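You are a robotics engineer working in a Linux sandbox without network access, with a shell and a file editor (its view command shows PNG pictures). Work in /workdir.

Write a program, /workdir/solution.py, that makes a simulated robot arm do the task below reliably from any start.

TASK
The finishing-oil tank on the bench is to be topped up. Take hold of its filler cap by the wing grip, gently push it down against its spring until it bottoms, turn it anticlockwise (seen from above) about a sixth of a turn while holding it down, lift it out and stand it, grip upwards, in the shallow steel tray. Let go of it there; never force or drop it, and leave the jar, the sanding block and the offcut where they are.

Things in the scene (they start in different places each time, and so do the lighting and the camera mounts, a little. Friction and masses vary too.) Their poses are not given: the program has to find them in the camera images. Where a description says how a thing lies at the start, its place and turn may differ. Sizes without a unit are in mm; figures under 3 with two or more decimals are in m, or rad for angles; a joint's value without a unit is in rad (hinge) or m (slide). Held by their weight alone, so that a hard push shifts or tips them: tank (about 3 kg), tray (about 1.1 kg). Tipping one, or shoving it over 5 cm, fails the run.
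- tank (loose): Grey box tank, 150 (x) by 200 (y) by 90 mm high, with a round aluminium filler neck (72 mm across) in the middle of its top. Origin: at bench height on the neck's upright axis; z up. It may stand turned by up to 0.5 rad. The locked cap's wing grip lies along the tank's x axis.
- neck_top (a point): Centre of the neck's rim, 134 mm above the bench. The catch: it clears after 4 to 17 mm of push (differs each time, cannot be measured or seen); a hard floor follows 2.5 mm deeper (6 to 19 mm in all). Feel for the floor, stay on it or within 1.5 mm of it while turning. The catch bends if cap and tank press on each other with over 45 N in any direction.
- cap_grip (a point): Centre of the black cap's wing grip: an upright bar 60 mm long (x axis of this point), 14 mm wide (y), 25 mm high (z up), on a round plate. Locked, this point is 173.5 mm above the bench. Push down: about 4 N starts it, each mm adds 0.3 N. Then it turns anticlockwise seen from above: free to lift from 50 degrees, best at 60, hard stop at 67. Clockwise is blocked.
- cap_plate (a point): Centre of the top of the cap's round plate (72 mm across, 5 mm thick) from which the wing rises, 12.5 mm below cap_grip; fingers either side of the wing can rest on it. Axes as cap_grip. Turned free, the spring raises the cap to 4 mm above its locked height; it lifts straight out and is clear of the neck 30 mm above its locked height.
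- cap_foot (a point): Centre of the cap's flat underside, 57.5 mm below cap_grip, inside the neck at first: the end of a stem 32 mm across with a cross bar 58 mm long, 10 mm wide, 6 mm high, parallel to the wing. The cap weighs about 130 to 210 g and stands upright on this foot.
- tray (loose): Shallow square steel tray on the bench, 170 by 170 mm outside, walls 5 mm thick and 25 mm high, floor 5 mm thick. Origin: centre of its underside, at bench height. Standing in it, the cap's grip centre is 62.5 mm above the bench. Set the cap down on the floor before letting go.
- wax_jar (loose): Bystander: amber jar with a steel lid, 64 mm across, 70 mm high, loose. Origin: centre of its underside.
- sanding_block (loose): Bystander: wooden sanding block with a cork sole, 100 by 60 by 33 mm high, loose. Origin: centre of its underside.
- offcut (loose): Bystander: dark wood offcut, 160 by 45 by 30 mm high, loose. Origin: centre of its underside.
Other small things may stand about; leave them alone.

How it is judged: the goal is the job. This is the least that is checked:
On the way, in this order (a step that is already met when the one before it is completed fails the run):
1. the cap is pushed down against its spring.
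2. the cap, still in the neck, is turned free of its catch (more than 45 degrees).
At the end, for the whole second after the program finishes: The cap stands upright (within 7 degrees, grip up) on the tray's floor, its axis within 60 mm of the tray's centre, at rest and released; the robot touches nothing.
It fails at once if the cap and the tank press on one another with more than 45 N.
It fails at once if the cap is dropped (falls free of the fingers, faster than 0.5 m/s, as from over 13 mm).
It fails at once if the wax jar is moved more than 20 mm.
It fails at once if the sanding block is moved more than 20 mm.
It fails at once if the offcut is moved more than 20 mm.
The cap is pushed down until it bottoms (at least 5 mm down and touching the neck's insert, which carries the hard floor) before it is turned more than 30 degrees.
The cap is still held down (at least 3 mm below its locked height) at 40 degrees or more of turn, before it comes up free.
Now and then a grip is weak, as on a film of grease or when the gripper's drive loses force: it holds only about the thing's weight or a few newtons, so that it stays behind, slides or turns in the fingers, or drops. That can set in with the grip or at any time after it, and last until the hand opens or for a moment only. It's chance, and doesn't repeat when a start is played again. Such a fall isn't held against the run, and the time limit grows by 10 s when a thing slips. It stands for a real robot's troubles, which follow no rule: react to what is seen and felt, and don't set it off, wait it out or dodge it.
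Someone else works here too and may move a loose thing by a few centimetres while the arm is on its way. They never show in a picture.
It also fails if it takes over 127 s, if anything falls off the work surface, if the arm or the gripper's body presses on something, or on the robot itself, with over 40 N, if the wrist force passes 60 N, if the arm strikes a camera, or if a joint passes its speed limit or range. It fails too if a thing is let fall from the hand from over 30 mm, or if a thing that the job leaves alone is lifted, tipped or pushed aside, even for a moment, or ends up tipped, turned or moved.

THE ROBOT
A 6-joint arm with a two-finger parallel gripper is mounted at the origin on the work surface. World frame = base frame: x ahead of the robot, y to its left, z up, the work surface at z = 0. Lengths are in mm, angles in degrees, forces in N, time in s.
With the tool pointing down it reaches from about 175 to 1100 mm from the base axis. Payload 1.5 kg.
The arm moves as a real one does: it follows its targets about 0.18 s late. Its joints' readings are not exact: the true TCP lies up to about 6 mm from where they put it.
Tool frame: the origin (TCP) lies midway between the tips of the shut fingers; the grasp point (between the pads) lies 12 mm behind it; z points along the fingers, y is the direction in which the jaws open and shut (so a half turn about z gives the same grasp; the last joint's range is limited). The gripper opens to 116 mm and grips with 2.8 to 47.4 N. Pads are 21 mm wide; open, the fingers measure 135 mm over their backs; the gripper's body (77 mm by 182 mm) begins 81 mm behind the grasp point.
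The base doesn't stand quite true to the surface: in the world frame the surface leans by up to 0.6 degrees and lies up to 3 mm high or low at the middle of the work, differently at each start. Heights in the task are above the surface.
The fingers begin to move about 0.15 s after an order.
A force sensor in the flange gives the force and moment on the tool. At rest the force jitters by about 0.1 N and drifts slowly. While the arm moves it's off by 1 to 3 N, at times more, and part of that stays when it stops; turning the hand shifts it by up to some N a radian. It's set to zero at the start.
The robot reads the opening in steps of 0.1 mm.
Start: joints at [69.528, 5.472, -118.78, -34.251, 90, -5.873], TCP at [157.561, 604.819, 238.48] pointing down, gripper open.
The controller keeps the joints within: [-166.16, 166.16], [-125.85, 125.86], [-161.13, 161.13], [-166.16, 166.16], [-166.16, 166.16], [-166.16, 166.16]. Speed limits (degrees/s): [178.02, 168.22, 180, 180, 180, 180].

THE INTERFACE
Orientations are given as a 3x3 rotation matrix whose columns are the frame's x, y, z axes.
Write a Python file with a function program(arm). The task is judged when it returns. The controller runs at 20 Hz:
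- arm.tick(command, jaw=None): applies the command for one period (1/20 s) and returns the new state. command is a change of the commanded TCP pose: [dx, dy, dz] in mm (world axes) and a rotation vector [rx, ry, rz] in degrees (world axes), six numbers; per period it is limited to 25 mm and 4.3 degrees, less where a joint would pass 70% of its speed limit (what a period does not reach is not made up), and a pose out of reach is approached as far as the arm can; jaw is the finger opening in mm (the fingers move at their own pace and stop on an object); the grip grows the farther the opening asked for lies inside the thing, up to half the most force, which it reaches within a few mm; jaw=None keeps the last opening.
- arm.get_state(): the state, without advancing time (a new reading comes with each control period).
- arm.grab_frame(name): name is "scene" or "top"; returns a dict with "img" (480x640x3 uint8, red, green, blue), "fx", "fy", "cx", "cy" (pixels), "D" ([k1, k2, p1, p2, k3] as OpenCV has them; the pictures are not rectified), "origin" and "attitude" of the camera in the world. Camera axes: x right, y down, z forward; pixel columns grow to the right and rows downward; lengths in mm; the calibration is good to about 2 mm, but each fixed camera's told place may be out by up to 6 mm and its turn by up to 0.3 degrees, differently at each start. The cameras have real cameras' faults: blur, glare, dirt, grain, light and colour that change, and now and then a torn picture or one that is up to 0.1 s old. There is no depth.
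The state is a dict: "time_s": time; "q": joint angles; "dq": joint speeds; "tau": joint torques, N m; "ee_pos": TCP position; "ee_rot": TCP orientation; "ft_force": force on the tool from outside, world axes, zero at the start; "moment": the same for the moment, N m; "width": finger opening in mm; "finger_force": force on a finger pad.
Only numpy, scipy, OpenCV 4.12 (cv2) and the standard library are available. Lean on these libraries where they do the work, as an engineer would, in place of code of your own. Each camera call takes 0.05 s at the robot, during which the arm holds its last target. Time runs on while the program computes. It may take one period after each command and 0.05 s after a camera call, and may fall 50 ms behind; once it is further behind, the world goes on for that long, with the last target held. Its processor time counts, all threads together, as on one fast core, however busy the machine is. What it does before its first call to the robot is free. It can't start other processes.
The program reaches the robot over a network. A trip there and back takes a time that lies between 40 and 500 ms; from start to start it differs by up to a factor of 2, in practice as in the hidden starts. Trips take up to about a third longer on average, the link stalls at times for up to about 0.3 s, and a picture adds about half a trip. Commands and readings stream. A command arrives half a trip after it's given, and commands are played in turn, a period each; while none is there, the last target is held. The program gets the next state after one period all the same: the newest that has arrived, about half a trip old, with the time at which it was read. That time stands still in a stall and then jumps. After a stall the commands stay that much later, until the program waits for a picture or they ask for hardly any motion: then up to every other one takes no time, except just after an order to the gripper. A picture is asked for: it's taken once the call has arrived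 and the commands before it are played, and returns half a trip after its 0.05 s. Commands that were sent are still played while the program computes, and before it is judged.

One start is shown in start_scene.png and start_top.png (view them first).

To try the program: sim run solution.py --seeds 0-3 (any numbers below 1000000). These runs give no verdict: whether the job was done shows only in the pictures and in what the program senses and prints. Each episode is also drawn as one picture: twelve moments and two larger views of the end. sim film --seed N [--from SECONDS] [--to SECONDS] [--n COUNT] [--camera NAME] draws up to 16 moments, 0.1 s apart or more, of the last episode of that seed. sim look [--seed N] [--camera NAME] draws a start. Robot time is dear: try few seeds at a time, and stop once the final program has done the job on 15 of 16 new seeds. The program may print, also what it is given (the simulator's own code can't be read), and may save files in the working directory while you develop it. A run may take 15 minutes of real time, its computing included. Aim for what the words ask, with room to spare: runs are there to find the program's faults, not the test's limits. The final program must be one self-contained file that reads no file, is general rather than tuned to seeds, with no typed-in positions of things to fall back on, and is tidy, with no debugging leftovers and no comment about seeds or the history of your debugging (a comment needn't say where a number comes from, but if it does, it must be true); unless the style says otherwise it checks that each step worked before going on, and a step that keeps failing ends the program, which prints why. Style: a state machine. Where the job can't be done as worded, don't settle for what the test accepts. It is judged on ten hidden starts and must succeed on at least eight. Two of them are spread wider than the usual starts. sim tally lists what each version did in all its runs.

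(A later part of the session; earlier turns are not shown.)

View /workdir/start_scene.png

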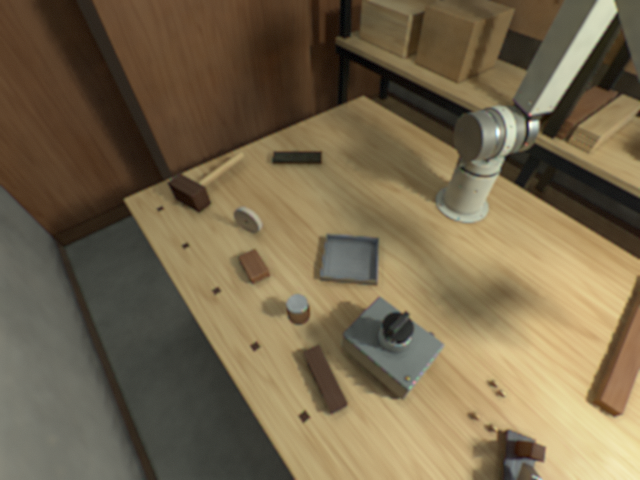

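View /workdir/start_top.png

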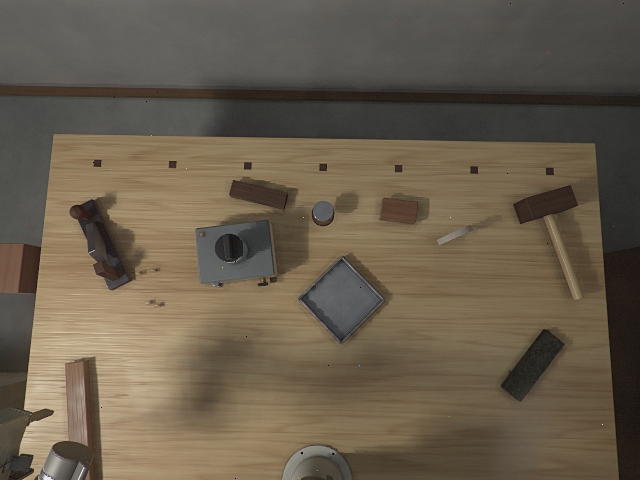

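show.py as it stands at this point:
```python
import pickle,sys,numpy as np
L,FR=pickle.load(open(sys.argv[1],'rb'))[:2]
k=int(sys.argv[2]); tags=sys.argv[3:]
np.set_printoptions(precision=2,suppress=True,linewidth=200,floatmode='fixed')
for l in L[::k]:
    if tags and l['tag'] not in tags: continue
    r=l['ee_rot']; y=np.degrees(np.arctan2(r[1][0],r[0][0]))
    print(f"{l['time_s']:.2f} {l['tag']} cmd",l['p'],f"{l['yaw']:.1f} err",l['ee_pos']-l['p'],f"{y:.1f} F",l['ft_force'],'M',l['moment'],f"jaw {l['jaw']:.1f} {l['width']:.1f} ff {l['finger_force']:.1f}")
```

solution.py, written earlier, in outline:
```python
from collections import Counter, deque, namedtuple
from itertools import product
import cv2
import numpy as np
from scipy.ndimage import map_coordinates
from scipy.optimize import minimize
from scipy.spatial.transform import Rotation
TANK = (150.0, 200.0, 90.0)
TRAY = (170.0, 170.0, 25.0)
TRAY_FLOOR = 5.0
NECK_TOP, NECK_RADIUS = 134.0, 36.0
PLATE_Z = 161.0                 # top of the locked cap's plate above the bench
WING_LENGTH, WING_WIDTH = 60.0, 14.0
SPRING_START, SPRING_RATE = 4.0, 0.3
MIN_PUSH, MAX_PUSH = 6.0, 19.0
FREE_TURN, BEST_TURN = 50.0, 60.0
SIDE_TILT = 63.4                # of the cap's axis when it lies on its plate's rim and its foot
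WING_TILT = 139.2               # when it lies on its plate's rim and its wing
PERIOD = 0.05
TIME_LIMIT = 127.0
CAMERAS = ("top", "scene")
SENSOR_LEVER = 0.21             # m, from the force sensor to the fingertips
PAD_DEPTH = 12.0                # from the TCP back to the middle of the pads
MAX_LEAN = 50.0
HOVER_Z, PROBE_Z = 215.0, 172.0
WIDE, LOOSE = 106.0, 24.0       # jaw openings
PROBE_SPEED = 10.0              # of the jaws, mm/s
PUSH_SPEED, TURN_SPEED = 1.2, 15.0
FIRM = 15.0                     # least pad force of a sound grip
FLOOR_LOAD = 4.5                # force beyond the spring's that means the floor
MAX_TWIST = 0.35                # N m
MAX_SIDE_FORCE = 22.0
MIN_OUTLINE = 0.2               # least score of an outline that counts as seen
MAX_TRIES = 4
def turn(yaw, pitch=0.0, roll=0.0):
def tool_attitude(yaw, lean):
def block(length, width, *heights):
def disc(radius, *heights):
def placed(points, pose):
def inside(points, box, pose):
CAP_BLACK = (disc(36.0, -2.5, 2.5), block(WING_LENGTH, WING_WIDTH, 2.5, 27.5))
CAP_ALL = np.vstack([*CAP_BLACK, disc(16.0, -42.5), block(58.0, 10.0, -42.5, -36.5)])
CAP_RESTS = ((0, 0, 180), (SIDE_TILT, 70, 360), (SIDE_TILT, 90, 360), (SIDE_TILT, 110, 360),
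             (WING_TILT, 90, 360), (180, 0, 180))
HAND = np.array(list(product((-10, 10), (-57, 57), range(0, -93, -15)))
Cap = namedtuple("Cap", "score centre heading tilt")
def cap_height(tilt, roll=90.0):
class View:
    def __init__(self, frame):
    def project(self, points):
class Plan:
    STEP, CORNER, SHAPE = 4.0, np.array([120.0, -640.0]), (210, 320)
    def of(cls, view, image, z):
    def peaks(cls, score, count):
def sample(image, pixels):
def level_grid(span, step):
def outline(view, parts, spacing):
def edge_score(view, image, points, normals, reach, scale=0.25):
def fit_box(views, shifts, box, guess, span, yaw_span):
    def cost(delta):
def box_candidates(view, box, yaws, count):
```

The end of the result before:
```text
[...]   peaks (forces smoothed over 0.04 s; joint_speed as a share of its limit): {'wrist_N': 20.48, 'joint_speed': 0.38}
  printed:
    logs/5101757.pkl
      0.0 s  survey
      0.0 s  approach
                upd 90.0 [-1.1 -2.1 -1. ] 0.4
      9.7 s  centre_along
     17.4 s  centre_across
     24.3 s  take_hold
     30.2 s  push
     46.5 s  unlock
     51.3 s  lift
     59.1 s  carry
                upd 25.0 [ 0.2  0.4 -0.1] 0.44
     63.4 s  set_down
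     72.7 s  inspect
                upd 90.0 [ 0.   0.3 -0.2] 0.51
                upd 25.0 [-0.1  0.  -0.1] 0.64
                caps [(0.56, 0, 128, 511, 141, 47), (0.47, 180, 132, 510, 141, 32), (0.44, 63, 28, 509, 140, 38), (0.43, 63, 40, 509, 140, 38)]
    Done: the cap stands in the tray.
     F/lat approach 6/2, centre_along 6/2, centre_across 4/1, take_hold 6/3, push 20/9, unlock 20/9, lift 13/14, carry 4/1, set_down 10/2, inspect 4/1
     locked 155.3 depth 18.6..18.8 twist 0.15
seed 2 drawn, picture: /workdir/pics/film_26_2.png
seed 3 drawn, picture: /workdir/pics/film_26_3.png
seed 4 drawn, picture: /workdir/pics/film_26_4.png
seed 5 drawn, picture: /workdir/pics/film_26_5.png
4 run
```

```bash
cd /workdir; cat > crops.py <<'E'
import pickle,cv2,sys,numpy as np
from solution import *
cols=[]
for n in sys.argv[1:]:
  L,FR=pickle.load(open(f'logs/{n}.pkl','rb'))
  fr=[f for f in FR if f[0]=='inspect']
  for k in range(0,len(fr),2):
    col=[]
    for f in fr[k:k+2]:
        u,v=View(f[2]).project(np.r_[f[5][1][0][:2],30]).astype(int)
        col.append(cv2.resize(cv2.getRectSubPix(f[2]['img'],(80,80),(int(u),int(v)))[...,::-1],None,fx=5,fy=5,interpolation=cv2.INTER_CUBIC))
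    cols.append(np.vstack(col))
cv2.imwrite('z.png',np.hstack(cols))
E
python3 crops.py 3767122 14514385 5101757
```

View /workdir/z.png

View /workdir/pics/film_26_3.png

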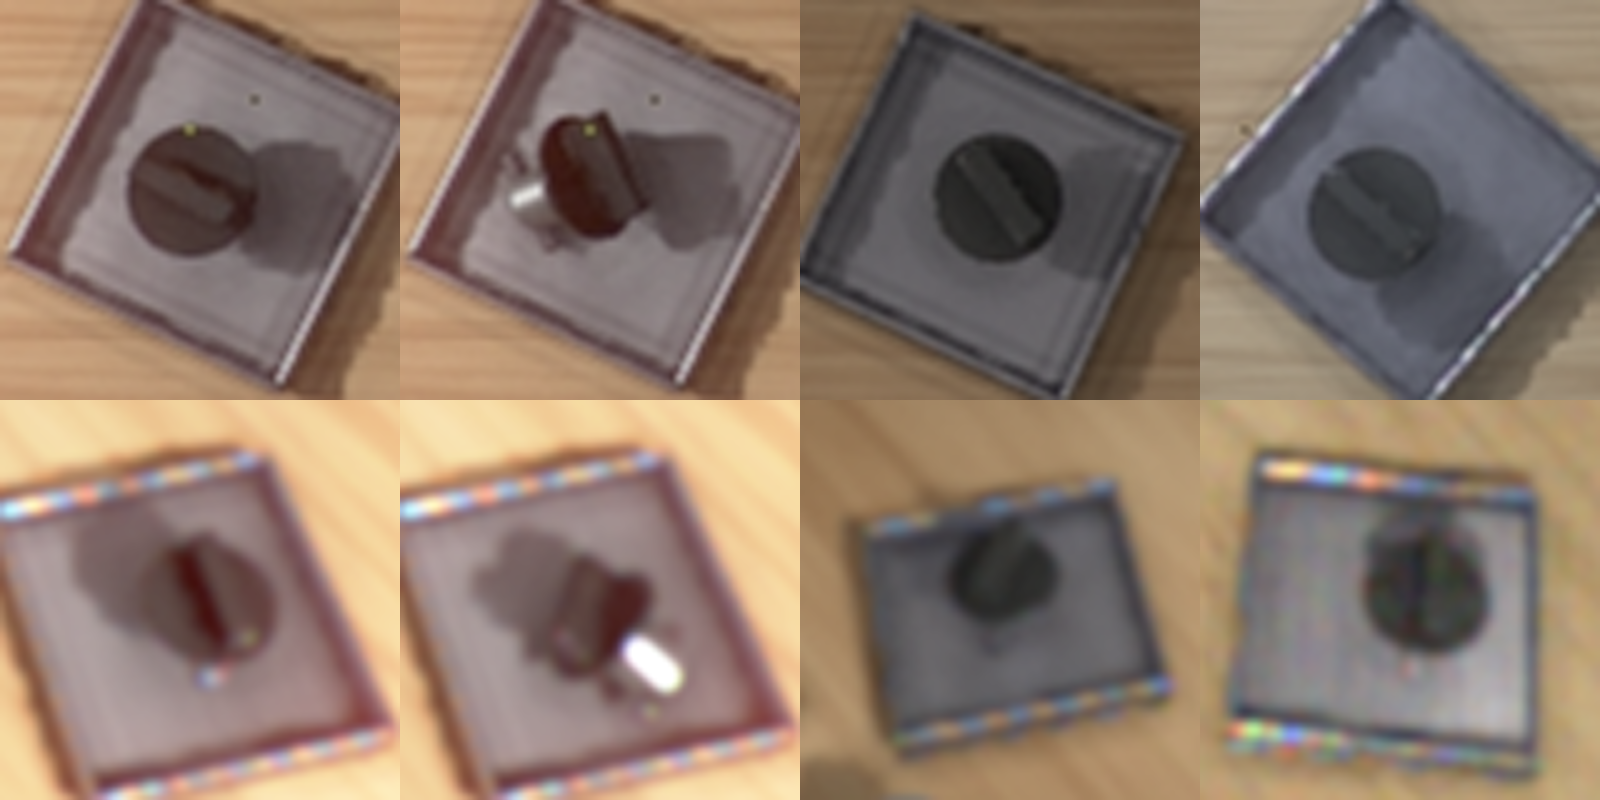

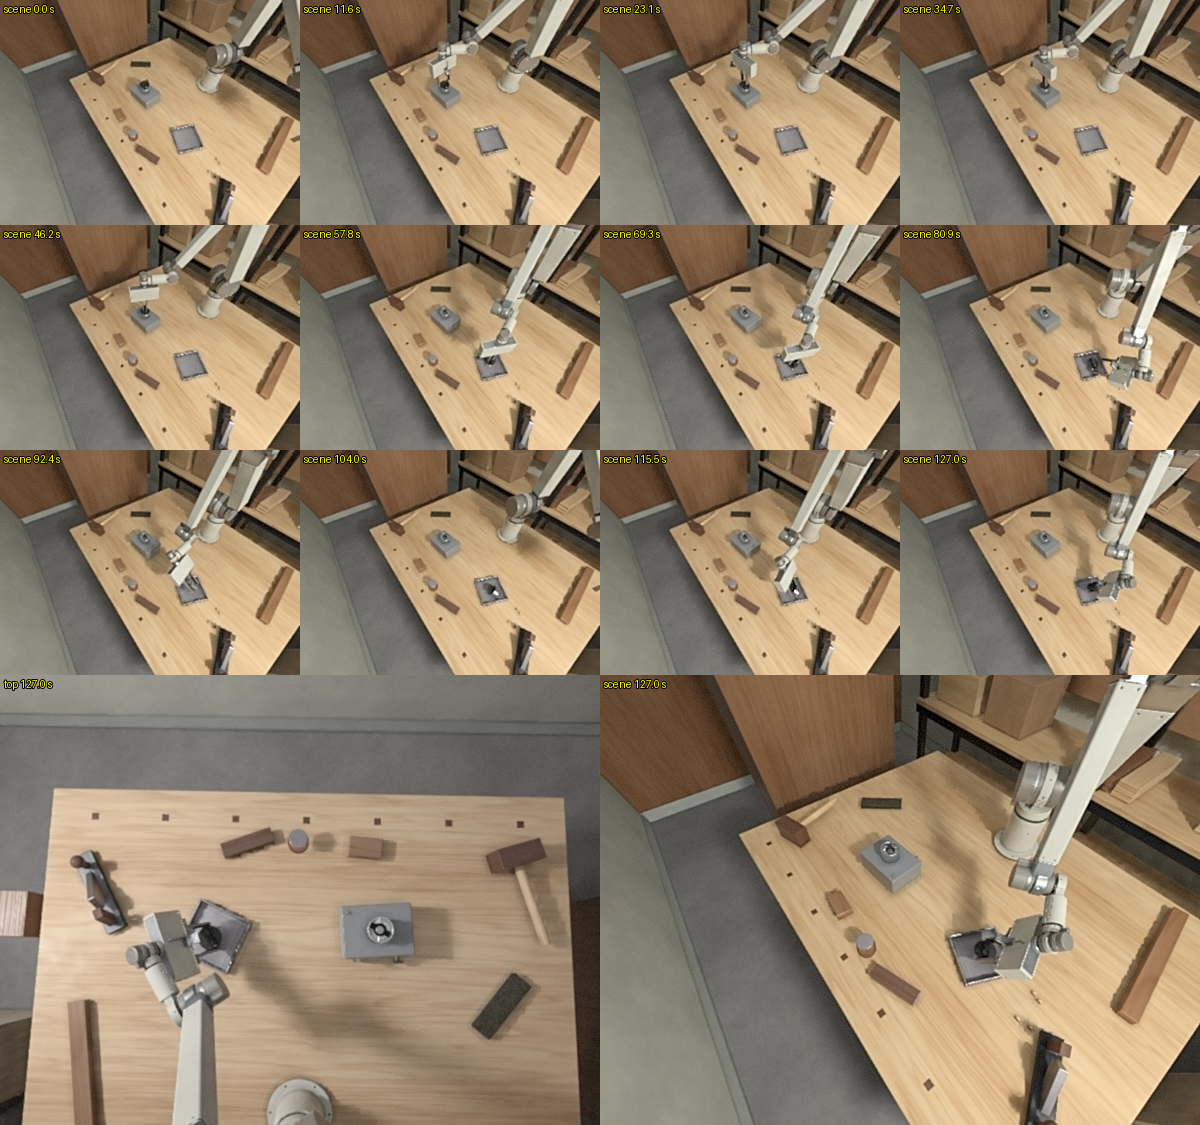

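```bash
cd /workdir; python3 show.py logs/14514385.pkl 5 unlock lift set_down| cut -c1-170; python3 - <<'E'
import pickle,numpy as np
np.set_printoptions(precision=3,suppress=True,linewidth=200)
L,_=pickle.load(open('logs/14514385.pkl','rb'))
for l in [l for l in L if l['tag']=='lift'][::6]: print(l['p'][2].round(1),l['q'],l['tau'])
print(max(l['finger_force'] for l in L if l['tag']=='approach'))
E
```

```text
41.90 unlock cmd [486.19 173.28 143.66] -22.4 err [1.50 0.71 2.04] -23.9 F [-1.33  2.96 16.01] M [-0.19  0.90 -0.03] jaw 0.0 13.9 ff 27.2
42.15 unlock cmd [486.19 173.28 143.66] -18.7 err [1.49 0.70 2.03] -23.9 F [-1.42  3.08 16.08] M [-0.20  0.90 -0.04] jaw 0.0 13.9 ff 27.2
42.33 unlock cmd [486.19 173.28 143.66] -14.9 err [1.51 0.84 2.07] -23.1 F [ 0.52  4.04 15.92] M [-0.02  0.46 -0.07] jaw 0.0 13.9 ff 26.7
42.63 unlock cmd [486.19 173.28 143.66] -11.2 err [1.48 1.11 2.09] -18.9 F [ 1.11  4.22 15.26] M [ 0.32  0.29 -0.06] jaw 0.0 13.9 ff 26.6
42.88 unlock cmd [486.19 173.28 143.66] -7.4 err [1.45 1.19 2.09] -15.3 F [ 1.22  5.25 15.51] M [ 0.44  0.31 -0.07] jaw 0.0 13.9 ff 26.6
43.15 unlock cmd [486.19 173.28 143.66] -3.7 err [1.44 1.24 2.09] -11.4 F [ 0.33  5.29 15.05] M [ 0.49  0.33 -0.07] jaw 0.0 13.9 ff 26.7
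43.38 unlock cmd [486.19 173.28 143.66] 0.1 err [1.45 1.26 2.09] -7.9 F [ 0.08  5.59 15.50] M [ 0.54  0.34 -0.07] jaw 0.0 13.9 ff 26.8
43.62 unlock cmd [486.19 173.28 143.66] 3.8 err [1.44 1.29 2.10] -4.3 F [-0.04  5.90 16.45] M [ 0.57  0.37 -0.07] jaw 0.0 13.9 ff 26.8
43.90 unlock cmd [486.19 173.28 143.66] 7.6 err [1.48 1.31 2.12] -0.1 F [ 0.51  4.74 13.73] M [ 0.56  0.42 -0.06] jaw 0.0 13.9 ff 26.8
44.14 unlock cmd [486.19 173.28 143.66] 11.3 err [1.50 1.33 2.14] 3.5 F [ 0.55  5.71 14.86] M [ 0.61  0.38 -0.07] jaw 0.0 13.9 ff 26.7
44.38 unlock cmd [486.19 173.28 143.66] 15.1 err [1.49 1.33 2.14] 7.0 F [-1.03  6.32 15.38] M [ 0.64  0.42 -0.08] jaw 0.0 13.9 ff 26.8
44.65 unlock cmd [486.19 173.28 143.66] 18.8 err [1.51 1.33 2.16] 11.1 F [ 0.26  5.12 16.26] M [ 0.62  0.45 -0.06] jaw 0.0 13.9 ff 26.9
44.87 unlock cmd [486.19 173.28 143.66] 22.6 err [1.50 1.36 2.15] 14.4 F [-1.25  5.20 15.81] M [ 0.61  0.50 -0.07] jaw 0.0 13.9 ff 26.9
45.12 unlock cmd [486.19 173.28 143.66] 26.3 err [1.51 1.35 2.15] 18.1 F [-0.71  5.60 15.60] M [ 0.63  0.52 -0.06] jaw 0.0 13.9 ff 27.0
45.38 unlock cmd [486.19 173.28 143.66] 30.1 err [1.50 1.34 2.16] 22.0 F [-1.07  4.39 17.29] M [ 0.60  0.57 -0.06] jaw 0.0 13.9 ff 27.0
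45.62 unlock cmd [486.19 173.28 143.67] 33.8 err [1.51 1.34 2.15] 25.6 F [-0.91  5.79 16.73] M [ 0.63  0.60 -0.07] jaw 0.0 13.9 ff 27.0
45.89 unlock cmd [486.19 173.28 143.67] 36.1 err [1.50 1.35 2.15] 29.7 F [-1.58  4.54 17.43] M [ 0.57  0.65 -0.06] jaw 0.0 13.9 ff 27.0
46.11 unlock cmd [486.19 173.28 143.67] 36.1 err [1.50 1.33 2.14] 33.0 F [-2.06  4.40 16.11] M [ 0.58  0.67 -0.06] jaw 0.0 13.9 ff 27.0
46.38 unlock cmd [486.19 173.28 143.67] 36.1 err [1.52 1.34 2.15] 35.8 F [-2.11  4.44 17.14] M [ 0.53  0.68 -0.06] jaw 0.0 13.9 ff 27.0
46.65 unlock cmd [486.19 173.28 143.67] 36.1 err [1.52 1.34 2.15] 36.0 F [-1.77  4.22 16.79] M [ 0.53  0.68 -0.05] jaw 0.0 13.9 ff 27.0
46.88 unlock cmd [486.19 173.28 143.67] 36.1 err [1.51 1.35 2.15] 36.0 F [-2.04  4.39 17.01] M [ 0.53  0.68 -0.06] jaw 0.0 13.9 ff 27.0
47.14 unlock cmd [486.19 173.28 143.67] 36.1 err [1.50 1.33 2.15] 36.0 F [-2.09  4.23 17.40] M [ 0.52  0.68 -0.06] jaw 0.0 13.9 ff 27.0
47.27 unlock cmd [486.19 173.28 143.67] 36.1 err [1.52 1.35 2.16] 36.0 F [-1.75  4.24 16.83] M [ 0.52  0.68 -0.06] jaw 0.0 13.9 ff 27.0
47.64 lift cmd [486.19 173.28 144.42] 36.1 err [1.52 1.34 1.40] 36.0 F [-2.14  4.06 17.04] M [ 0.52  0.68 -0.06] jaw 0.0 13.9 ff 27.0
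47.83 lift cmd [486.19 173.28 145.42] 36.1 err [1.52 1.35 0.40] 36.0 F [-1.97  4.40 16.91] M [ 0.54  0.69 -0.06] jaw 0.0 13.9 ff 27.0
48.15 lift cmd [486.19 173.28 146.67] 36.1 err [ 1.52  1.35 -0.85] 36.0 F [-2.14  4.43 16.89] M [ 0.53  0.69 -0.06] jaw 0.0 13.9 ff 27.0
48.40 lift cmd [486.19 173.28 147.92] 36.1 err [ 1.52  1.35 -2.10] 36.0 F [-1.99  4.04 16.98] M [ 0.53  0.68 -0.06] jaw 0.0 13.9 ff 27.0
48.65 lift cmd [486.19 173.28 149.17] 36.1 err [ 1.42  1.30 -3.27] 36.0 F [-0.53  4.25 13.81] M [ 0.54  0.23 -0.04] jaw 0.0 13.9 ff 26.0
48.90 lift cmd [486.19 173.28 150.42] 36.1 err [ 0.60  1.02 -4.25] 36.0 F [1.93 2.70 8.23] M [ 0.17 -0.41 -0.00] jaw 0.0 13.9 ff 24.9
49.12 lift cmd [486.19 173.28 151.67] 36.1 err [ 0.14  0.92 -4.79] 36.0 F [1.58 2.93 8.27] M [ 0.16 -0.40 -0.01] jaw 0.0 13.9 ff 24.9
49.39 lift cmd [486.19 173.28 152.92] 36.1 err [-0.38  0.81 -5.20] 36.0 F [2.22 2.82 8.22] M [ 0.16 -0.41 -0.01] jaw 0.0 13.9 ff 24.9
49.62 lift cmd [486.19 173.28 154.17] 36.1 err [-0.84  0.71 -5.72] 36.0 F [3.00 2.72 7.61] M [ 0.16 -0.43  0.01] jaw 0.0 13.9 ff 24.9
49.90 lift cmd [486.19 173.28 155.42] 36.1 err [-1.29  0.60 -5.98] 36.0 F [3.27 2.65 7.42] M [ 0.15 -0.71  0.00] jaw 0.0 13.9 ff 24.7
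50.13 lift cmd [486.19 173.28 156.67] 36.1 err [-1.43  0.53 -6.25] 36.0 F [5.50 1.82 6.09] M [ 0.06 -1.25 -0.00] jaw 0.0 13.9 ff 24.7
50.38 lift cmd [486.19 173.28 157.92] 36.1 err [-1.59  0.45 -6.45] 36.0 F [7.77 1.84 4.63] M [-0.02 -1.84 -0.01] jaw 0.0 13.9 ff 24.8
50.58 lift cmd [486.19 173.28 159.17] 36.1 err [-1.57  0.45 -6.75] 36.0 F [7.32 1.71 4.49] M [-0.07 -1.69 -0.01] jaw 0.0 13.9 ff 24.8
50.90 lift cmd [486.19 173.28 160.42] 36.1 err [-1.59  0.43 -6.44] 36.0 F [7.84 1.30 3.24] M [-0.09 -1.81  0.00] jaw 0.0 13.9 ff 24.7
51.14 lift cmd [486.19 173.28 161.67] 36.1 err [-1.60  0.42 -6.59] 36.0 F [8.88 1.05 2.98] M [-0.11 -1.90  0.00] jaw 0.0 13.9 ff 24.7
51.39 lift cmd [486.19 173.28 162.92] 36.1 err [-1.64  0.40 -6.69] 36.0 F [8.74 1.88 3.51] M [-0.13 -1.95 -0.00] jaw 0.0 13.9 ff 24.7
51.65 lift cmd [486.19 173.28 164.17] 36.1 err [-1.66  0.38 -6.72] 36.0 F [8.71 1.67 2.77] M [-0.08 -2.01 -0.00] jaw 0.0 13.9 ff 24.9
51.87 lift cmd [486.19 173.28 165.42] 36.1 err [-1.67  0.36 -6.98] 36.0 F [8.93 1.30 2.60] M [-0.09 -2.05 -0.01] jaw 0.0 13.9 ff 24.9
52.12 lift cmd [486.19 173.28 166.67] 36.1 err [-1.68  0.37 -6.98] 36.0 F [8.83 1.57 2.39] M [-0.08 -2.13 -0.01] jaw 0.0 13.9 ff 24.9
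52.38 lift cmd [486.19 173.28 167.92] 36.1 err [-1.71  0.37 -7.01] 36.0 F [8.98 1.45 1.83] M [-0.06 -2.18 -0.01] jaw 0.0 13.9 ff 24.9
52.65 lift cmd [486.19 173.28 169.17] 36.1 err [-1.71  0.36 -6.98] 36.0 F [9.22 1.20 1.62] M [-0.05 -2.25 -0.01] jaw 0.0 13.9 ff 25.1
52.89 lift cmd [486.19 173.28 170.26] 36.1 err [-1.73  0.36 -6.92] 36.0 F [9.53 1.53 1.41] M [-0.02 -2.31 -0.02] jaw 0.0 13.9 ff 25.1
53.12 lift cmd [486.19 173.28 173.11] 36.1 err [-1.74  0.37 -8.65] 36.0 F [9.11 1.61 0.80] M [-0.00 -2.37 -0.02] jaw 0.0 13.9 ff 25.1
53.38 lift cmd [486.19 173.28 179.52] 36.1 err [ -1.77   0.35 -13.79] 36.0 F [10.24  1.91  0.52] M [ 0.04 -2.46 -0.01] jaw 0.0 13.9 ff 25.3
53.65 lift cmd [486.19 173.28 188.29] 36.1 err [ -2.77  -0.05 -20.53] 36.0 F [11.83  1.61 -3.54] M [-0.09 -2.87 -0.00] jaw 0.0 13.9 ff 28.0
53.88 lift cmd [486.19 173.28 197.78] 36.1 err [ -2.97   0.02 -24.54] 36.0 F [ 9.02  4.26 -3.78] M [ 0.53 -2.43 -0.02] jaw 0.0 13.9 ff 28.3
54.13 lift cmd [486.19 173.28 206.19] 36.1 err [ -4.34   0.09 -25.30] 36.0 F [-0.99  0.88 -1.95] M [ 0.03  0.04 -0.01] jaw 0.0 13.9 ff 26.4
54.40 lift cmd [486.19 173.28 211.97] 36.1 err [ -2.10   0.17 -16.54] 36.1 F [ 0.63  1.19 -1.29] M [ 0.06 -0.03 -0.00] jaw 0.0 13.9 ff 26.4
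54.64 lift cmd [486.19 173.28 214.03] 36.1 err [-0.13  0.42 -7.77] 36.1 F [-0.40  2.36 -1.59] M [ 0.06  0.01 -0.01] jaw 0.0 13.9 ff 26.4
60.28 set_down cmd [ 623.92 -167.27   81.83] 36.1 err [-0.45  0.40  1.42] 36.1 F [ 0.09  2.34 -1.16] M [ 0.07 -0.00 -0.00] jaw 0.0 13.9 ff 26.4
60.54 set_down cmd [ 623.92 -167.27   80.33] 36.1 err [-0.45  0.40  2.91] 36.1 F [-0.01  2.22 -0.92] M [ 0.07  0.00 -0.01] jaw 0.0 13.9 ff 26.4
60.77 set_down cmd [ 623.92 -167.27   78.83] 36.1 err [-0.31  0.35  3.27] 36.1 F [ 0.41  2.39 -1.30] M [ 0.06  0.00 -0.00] jaw 0.0 13.9 ff 26.4
61.04 set_down cmd [ 623.92 -167.27   77.33] 36.1 err [-0.11  0.28  3.41] 36.1 F [ 0.08  1.76 -1.50] M [0.01 0.02 0.00] jaw 0.0 13.9 ff 26.4
61.27 set_down cmd [ 623.92 -167.27   75.83] 36.1 err [0.06 0.30 3.78] 36.1 F [ 0.01  2.79 -1.49] M [ 0.08  0.01 -0.01] jaw 0.0 13.9 ff 26.4
61.54 set_down cmd [ 623.92 -167.27   74.33] 36.1 err [0.22 0.24 3.88] 36.1 F [ 0.02  1.35 -1.52] M [ 0.05  0.01 -0.01] jaw 0.0 13.9 ff 26.4
61.79 set_down cmd [ 623.92 -167.27   72.83] 36.1 err [0.36 0.19 3.98] 36.1 F [ 0.41  1.55 -1.38] M [ 0.04 -0.02 -0.01] jaw 0.0 13.9 ff 26.4
61.99 set_down cmd [ 623.92 -167.27   71.33] 36.1 err [0.48 0.13 4.38] 36.1 F [ 0.22  1.83 -1.31] M [ 0.06 -0.01  0.00] jaw 0.0 13.9 ff 26.4
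62.26 set_down cmd [ 623.92 -167.27   69.83] 36.1 err [-0.17  0.39  3.84] 36.1 F [-0.01  1.42 -1.44] M [ 0.05  0.00 -0.01] jaw 0.0 13.9 ff 26.4
62.54 set_down cmd [ 623.92 -167.27   68.33] 36.1 err [-0.07  0.36  3.72] 36.1 F [-0.05  1.32 -0.93] M [ 0.03  0.00 -0.00] jaw 0.0 13.9 ff 26.4
62.79 set_down cmd [ 623.92 -167.27   66.83] 36.1 err [0.05 0.30 3.93] 36.1 F [-0.50  1.60 -0.78] M [ 0.05  0.02 -0.01] jaw 0.0 13.9 ff 26.4
63.03 set_down cmd [ 623.92 -167.27   65.33] 36.1 err [0.15 0.27 4.09] 36.1 F [-0.59  1.17 -0.86] M [ 0.02  0.03 -0.01] jaw 0.0 13.9 ff 26.4
63.27 set_down cmd [ 623.92 -167.27   63.83] 36.1 err [0.26 0.22 4.21] 36.1 F [-0.55  1.94 -0.99] M [ 0.05  0.02 -0.01] jaw 0.0 13.9 ff 26.4
63.53 set_down cmd [ 623.92 -167.27   62.33] 36.1 err [0.32 0.10 4.22] 36.1 F [ 0.15  1.92 -0.56] M [ 0.05 -0.00 -0.00] jaw 0.0 13.9 ff 26.4
63.77 set_down cmd [ 623.92 -167.27   60.83] 36.1 err [0.31 0.10 4.28] 36.1 F [ 0.88  1.40 -1.15] M [ 0.04 -0.03  0.00] jaw 0.0 13.9 ff 26.4
64.03 set_down cmd [ 623.92 -167.27   59.33] 36.1 err [-0.25  0.31  3.87] 36.1 F [ 0.15  1.21 -0.50] M [ 0.03 -0.01  0.00] jaw 0.0 13.9 ff 26.4
64.28 set_down cmd [ 623.92 -167.27   57.83] 36.1 err [-0.05  0.71  3.88] 36.1 F [-0.20  1.07 -0.96] M [ 0.04 -0.01  0.00] jaw 0.0 13.9 ff 26.4
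64.53 set_down cmd [ 623.92 -167.27   56.73] 36.1 err [0.06 0.84 3.58] 36.1 F [ 1.00  1.80 -0.71] M [ 0.05 -0.02  0.01] jaw 0.0 13.9 ff 26.4
64.78 set_down cmd [ 623.92 -167.27   56.23] 36.1 err [0.10 0.80 2.61] 36.1 F [ 0.42  2.39 -1.07] M [ 0.06 -0.01 -0.01] jaw 0.0 13.9 ff 26.4
65.03 set_down cmd [ 623.92 -167.27   55.73] 36.1 err [0.13 0.81 1.77] 36.1 F [ 0.76  1.41 -1.58] M [ 0.05 -0.02  0.01] jaw 0.0 13.9 ff 26.4
65.23 set_down cmd [ 623.92 -167.27   55.23] 36.1 err [0.18 0.78 1.88] 36.1 F [ 0.65  1.71 -1.42] M [ 0.06 -0.02  0.00] jaw 0.0 13.9 ff 26.4
65.53 set_down cmd [ 623.92 -167.27   54.73] 36.1 err [0.21 0.78 1.80] 36.1 F [ 0.65  1.95 -1.54] M [ 0.07 -0.01  0.00] jaw 0.0 13.9 ff 26.4
65.77 set_down cmd [ 623.92 -167.27   54.23] 36.1 err [0.21 0.77 1.82] 36.1 F [ 0.23  1.88 -1.37] M [ 0.05 -0.01 -0.01] jaw 0.0 13.9 ff 26.4
66.03 set_down cmd [ 623.92 -167.27   53.73] 36.1 err [0.24 0.77 1.80] 36.1 F [-0.07  2.09 -1.36] M [ 0.07 -0.00 -0.00] jaw 0.0 13.9 ff 26.4
66.28 set_down cmd [ 623.92 -167.27   53.23] 36.1 err [0.26 0.76 1.84] 36.1 F [ 0.46  1.99 -1.12] M [ 0.05 -0.01  0.00] jaw 0.0 13.9 ff 26.4
66.53 set_down cmd [ 623.92 -167.27   52.73] 36.1 err [0.26 0.75 1.84] 36.1 F [ 0.30  2.08 -1.21] M [ 0.06 -0.01  0.00] jaw 0.0 13.9 ff 26.4
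66.75 set_down cmd [ 623.92 -167.27   52.23] 36.1 err [0.28 0.75 1.90] 36.1 F [ 0.44  2.24 -1.28] M [ 0.06 -0.01  0.00] jaw 0.0 13.9 ff 26.4
67.01 set_down cmd [ 623.92 -167.27   51.73] 36.1 err [0.29 0.75 1.90] 36.1 F [ 0.73  1.41 -1.02] M [ 0.05 -0.02  0.01] jaw 0.0 13.9 ff 26.4
67.28 set_down cmd [ 623.92 -167.27   51.23] 36.1 err [0.32 0.73 1.88] 36.1 F [ 0.88  1.74 -1.69] M [ 0.05 -0.02  0.01] jaw 0.0 13.9 ff 26.4
67.54 set_down cmd [ 623.92 -167.27   50.73] 36.1 err [0.30 0.73 1.84] 36.1 F [ 0.58  1.65 -1.38] M [ 0.04 -0.01  0.01] jaw 0.0 13.9 ff 26.4
67.75 set_down cmd [ 623.92 -167.27   50.23] 36.1 err [0.36 0.72 1.99] 36.1 F [ 0.38  1.78 -0.50] M [ 0.07  0.04 -0.00] jaw 0.0 13.9 ff 26.3
68.03 set_down cmd [ 623.92 -167.27   49.73] 36.1 err [0.65 0.62 2.35] 36.1 F [-0.20  2.24  3.05] M [ 0.11  0.27 -0.02] jaw 0.0 13.9 ff 26.0
68.29 set_down cmd [ 623.92 -167.27   50.63] 36.1 err [1.00 0.47 1.35] 36.1 F [-1.23  2.43  8.35] M [ 0.11  0.57 -0.04] jaw 0.0 13.9 ff 25.8
68.52 set_down cmd [ 623.92 -167.27   50.63] 36.1 err [1.21 0.37 1.32] 36.1 F [-1.59  2.53 10.31] M [ 0.11  0.72 -0.05] jaw 0.0 13.9 ff 25.5
68.76 set_down cmd [ 623.92 -167.27   50.63] 36.1 err [1.21 0.37 1.31] 36.1 F [-1.66  2.61 10.18] M [ 0.12  0.72 -0.06] jaw 44.0 13.9 ff 25.5
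69.01 set_down cmd [ 623.92 -167.27   50.63] 36.1 err [1.21 0.37 1.32] 36.1 F [-1.71  2.67 10.01] M [ 0.11  0.72 -0.05] jaw 44.0 13.9 ff 25.5
69.28 set_down cmd [ 623.92 -167.27   50.63] 36.1 err [1.12 0.44 1.20] 36.1 F [0.77 1.52 0.79] M [ 0.05 -0.03  0.01] jaw 44.0 24.0 ff 0.0
69.54 set_down cmd [ 623.92 -167.27   50.93] 36.1 err [1.02 0.26 0.84] 36.1 F [0.55 1.37 0.15] M [ 0.04 -0.02  0.00] jaw 44.0 43.8 ff 0.0
69.78 set_down cmd [ 623.92 -167.27   60.82] 36.1 err [ 0.39 -0.01 -9.43] 36.1 F [0.77 2.17 0.82] M [ 0.08 -0.05 -0.01] jaw 44.0 44.0 ff 0.3
70.00 set_down cmd [ 623.92 -167.27   78.65] 36.1 err [  0.12   0.09 -27.45] 36.1 F [1.42 1.88 3.52] M [ 0.07 -0.14 -0.01] jaw 44.0 44.0 ff 1.5
70.22 set_down cmd [ 623.92 -167.27   92.92] 36.1 err [ -1.90   0.84 -38.82] 36.1 F [-0.05  1.31 -0.73] M [ 0.07 -0.01  0.00] jaw 44.0 44.0 ff 0.0
143.9 [  12.54     2.527 -136.559  -49.379   90.153  -23.493] [ 2.787  3.184  2.589 -1.96  -0.014 -0.569]
145.2 [  12.541    2.527 -136.559  -49.379   90.153  -23.493] [ 2.837  3.253  2.489 -1.909 -0.053 -0.588]
146.7 [  12.541    2.527 -136.558  -49.38    90.153  -23.494] [ 2.805 -7.221  3.557 -0.839  0.003 -0.572]
148.2 [  12.541    2.527 -136.559  -49.38    90.154  -23.493] [  2.853 -17.542   4.642   0.529  -0.07   -0.549]
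149.7 [  12.539    2.462 -136.563  -49.253   90.136  -23.496] [  2.827 -24.378   6.205   1.247  -0.008  -0.56 ]
151.2 [  12.539    2.31  -136.566  -48.983   90.131  -23.495] [  2.804 -25.032   7.509   0.998  -0.067  -0.466]
152.7 [  12.539    2.104 -136.567  -48.708   90.131  -23.496] [  2.849 -25.198   9.128   0.955  -0.061  -0.511]
154.2 [  12.539    1.927 -136.565  -48.469   90.131  -23.497] [  2.766 -25.208  10.494   0.99   -0.     -0.542]
155.7 [  12.538    1.735 -136.564  -48.246   90.127  -23.496] [  2.815 -25.196  12.125   1.147  -0.079  -0.559]
157.2 [  12.538    1.53  -136.562  -48.069   90.118  -23.496] [  2.84  -25.214  13.739   1.695  -0.032  -0.515]
158.7 [  12.537    1.356 -136.53   -47.873   90.112  -23.496] [  2.822 -25.273  13.754   1.864  -0.048  -0.554]
160.2 [  12.536    1.141 -136.46   -47.575   90.112  -23.496] [  2.854 -25.406  14.146   1.774  -0.022  -0.561]
161.7 [  12.536    0.966 -136.407  -47.341   90.109  -23.497] [  2.86  -25.574  14.226   1.863  -0.003  -0.532]
163.2 [  12.536    0.778 -136.35   -47.086   90.108  -23.496] [  2.799 -25.591  14.371   1.828   0.038  -0.598]
164.7 [  12.535    0.611 -136.299  -46.861   90.101  -23.496] [  2.8   -25.812  14.532   1.786   0.096  -0.546]
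166.2 [  12.536    0.433 -136.242  -46.621   90.101  -23.496] [  2.823 -25.847  14.616   1.805   0.025  -0.562]
167.7 [  12.537    0.24  -136.179  -46.358   90.102  -23.496] [  2.818 -25.968  14.793   1.84    0.063  -0.573]
169.2 [  12.536    0.047 -136.115  -46.095   90.101  -23.495] [  2.864 -26.08   14.9     1.837   0.018  -0.555]
170.5 [  12.538   -0.129 -136.056  -45.855   90.101  -23.497] [  2.837 -26.316  15.1     1.843  -0.041  -0.558]
175.3 [  12.537   -0.31  -135.994  -45.606   90.103  -23.496] [  2.762 -26.437  15.171   1.874   0.023  -0.543]
184.6 [  12.536   -0.543 -135.943  -45.187   90.075  -23.497] [  2.889 -30.261  17.118   1.456   0.152  -0.47 ]
195.9 [  12.536   -1.318 -135.68   -44.063   90.078  -23.496] [  2.806 -29.94   17.881   1.4     0.193  -0.523]
206.2 [  12.538   -2.469 -135.287  -42.264   90.171  -23.496] [  2.821 -28.418  20.993  -0.344  -0.364  -0.535]
212.7 [  12.54    -4.149 -134.269  -39.948   90.058  -23.519] [  3.325 -26.047  22.848  -0.884  -0.512  -0.525]
214.0 [  12.538   -5.153 -133.687  -38.498   90.016  -23.542] [  3.73  -26.832  24.448  -0.988  -0.633  -0.417]
0.0
```

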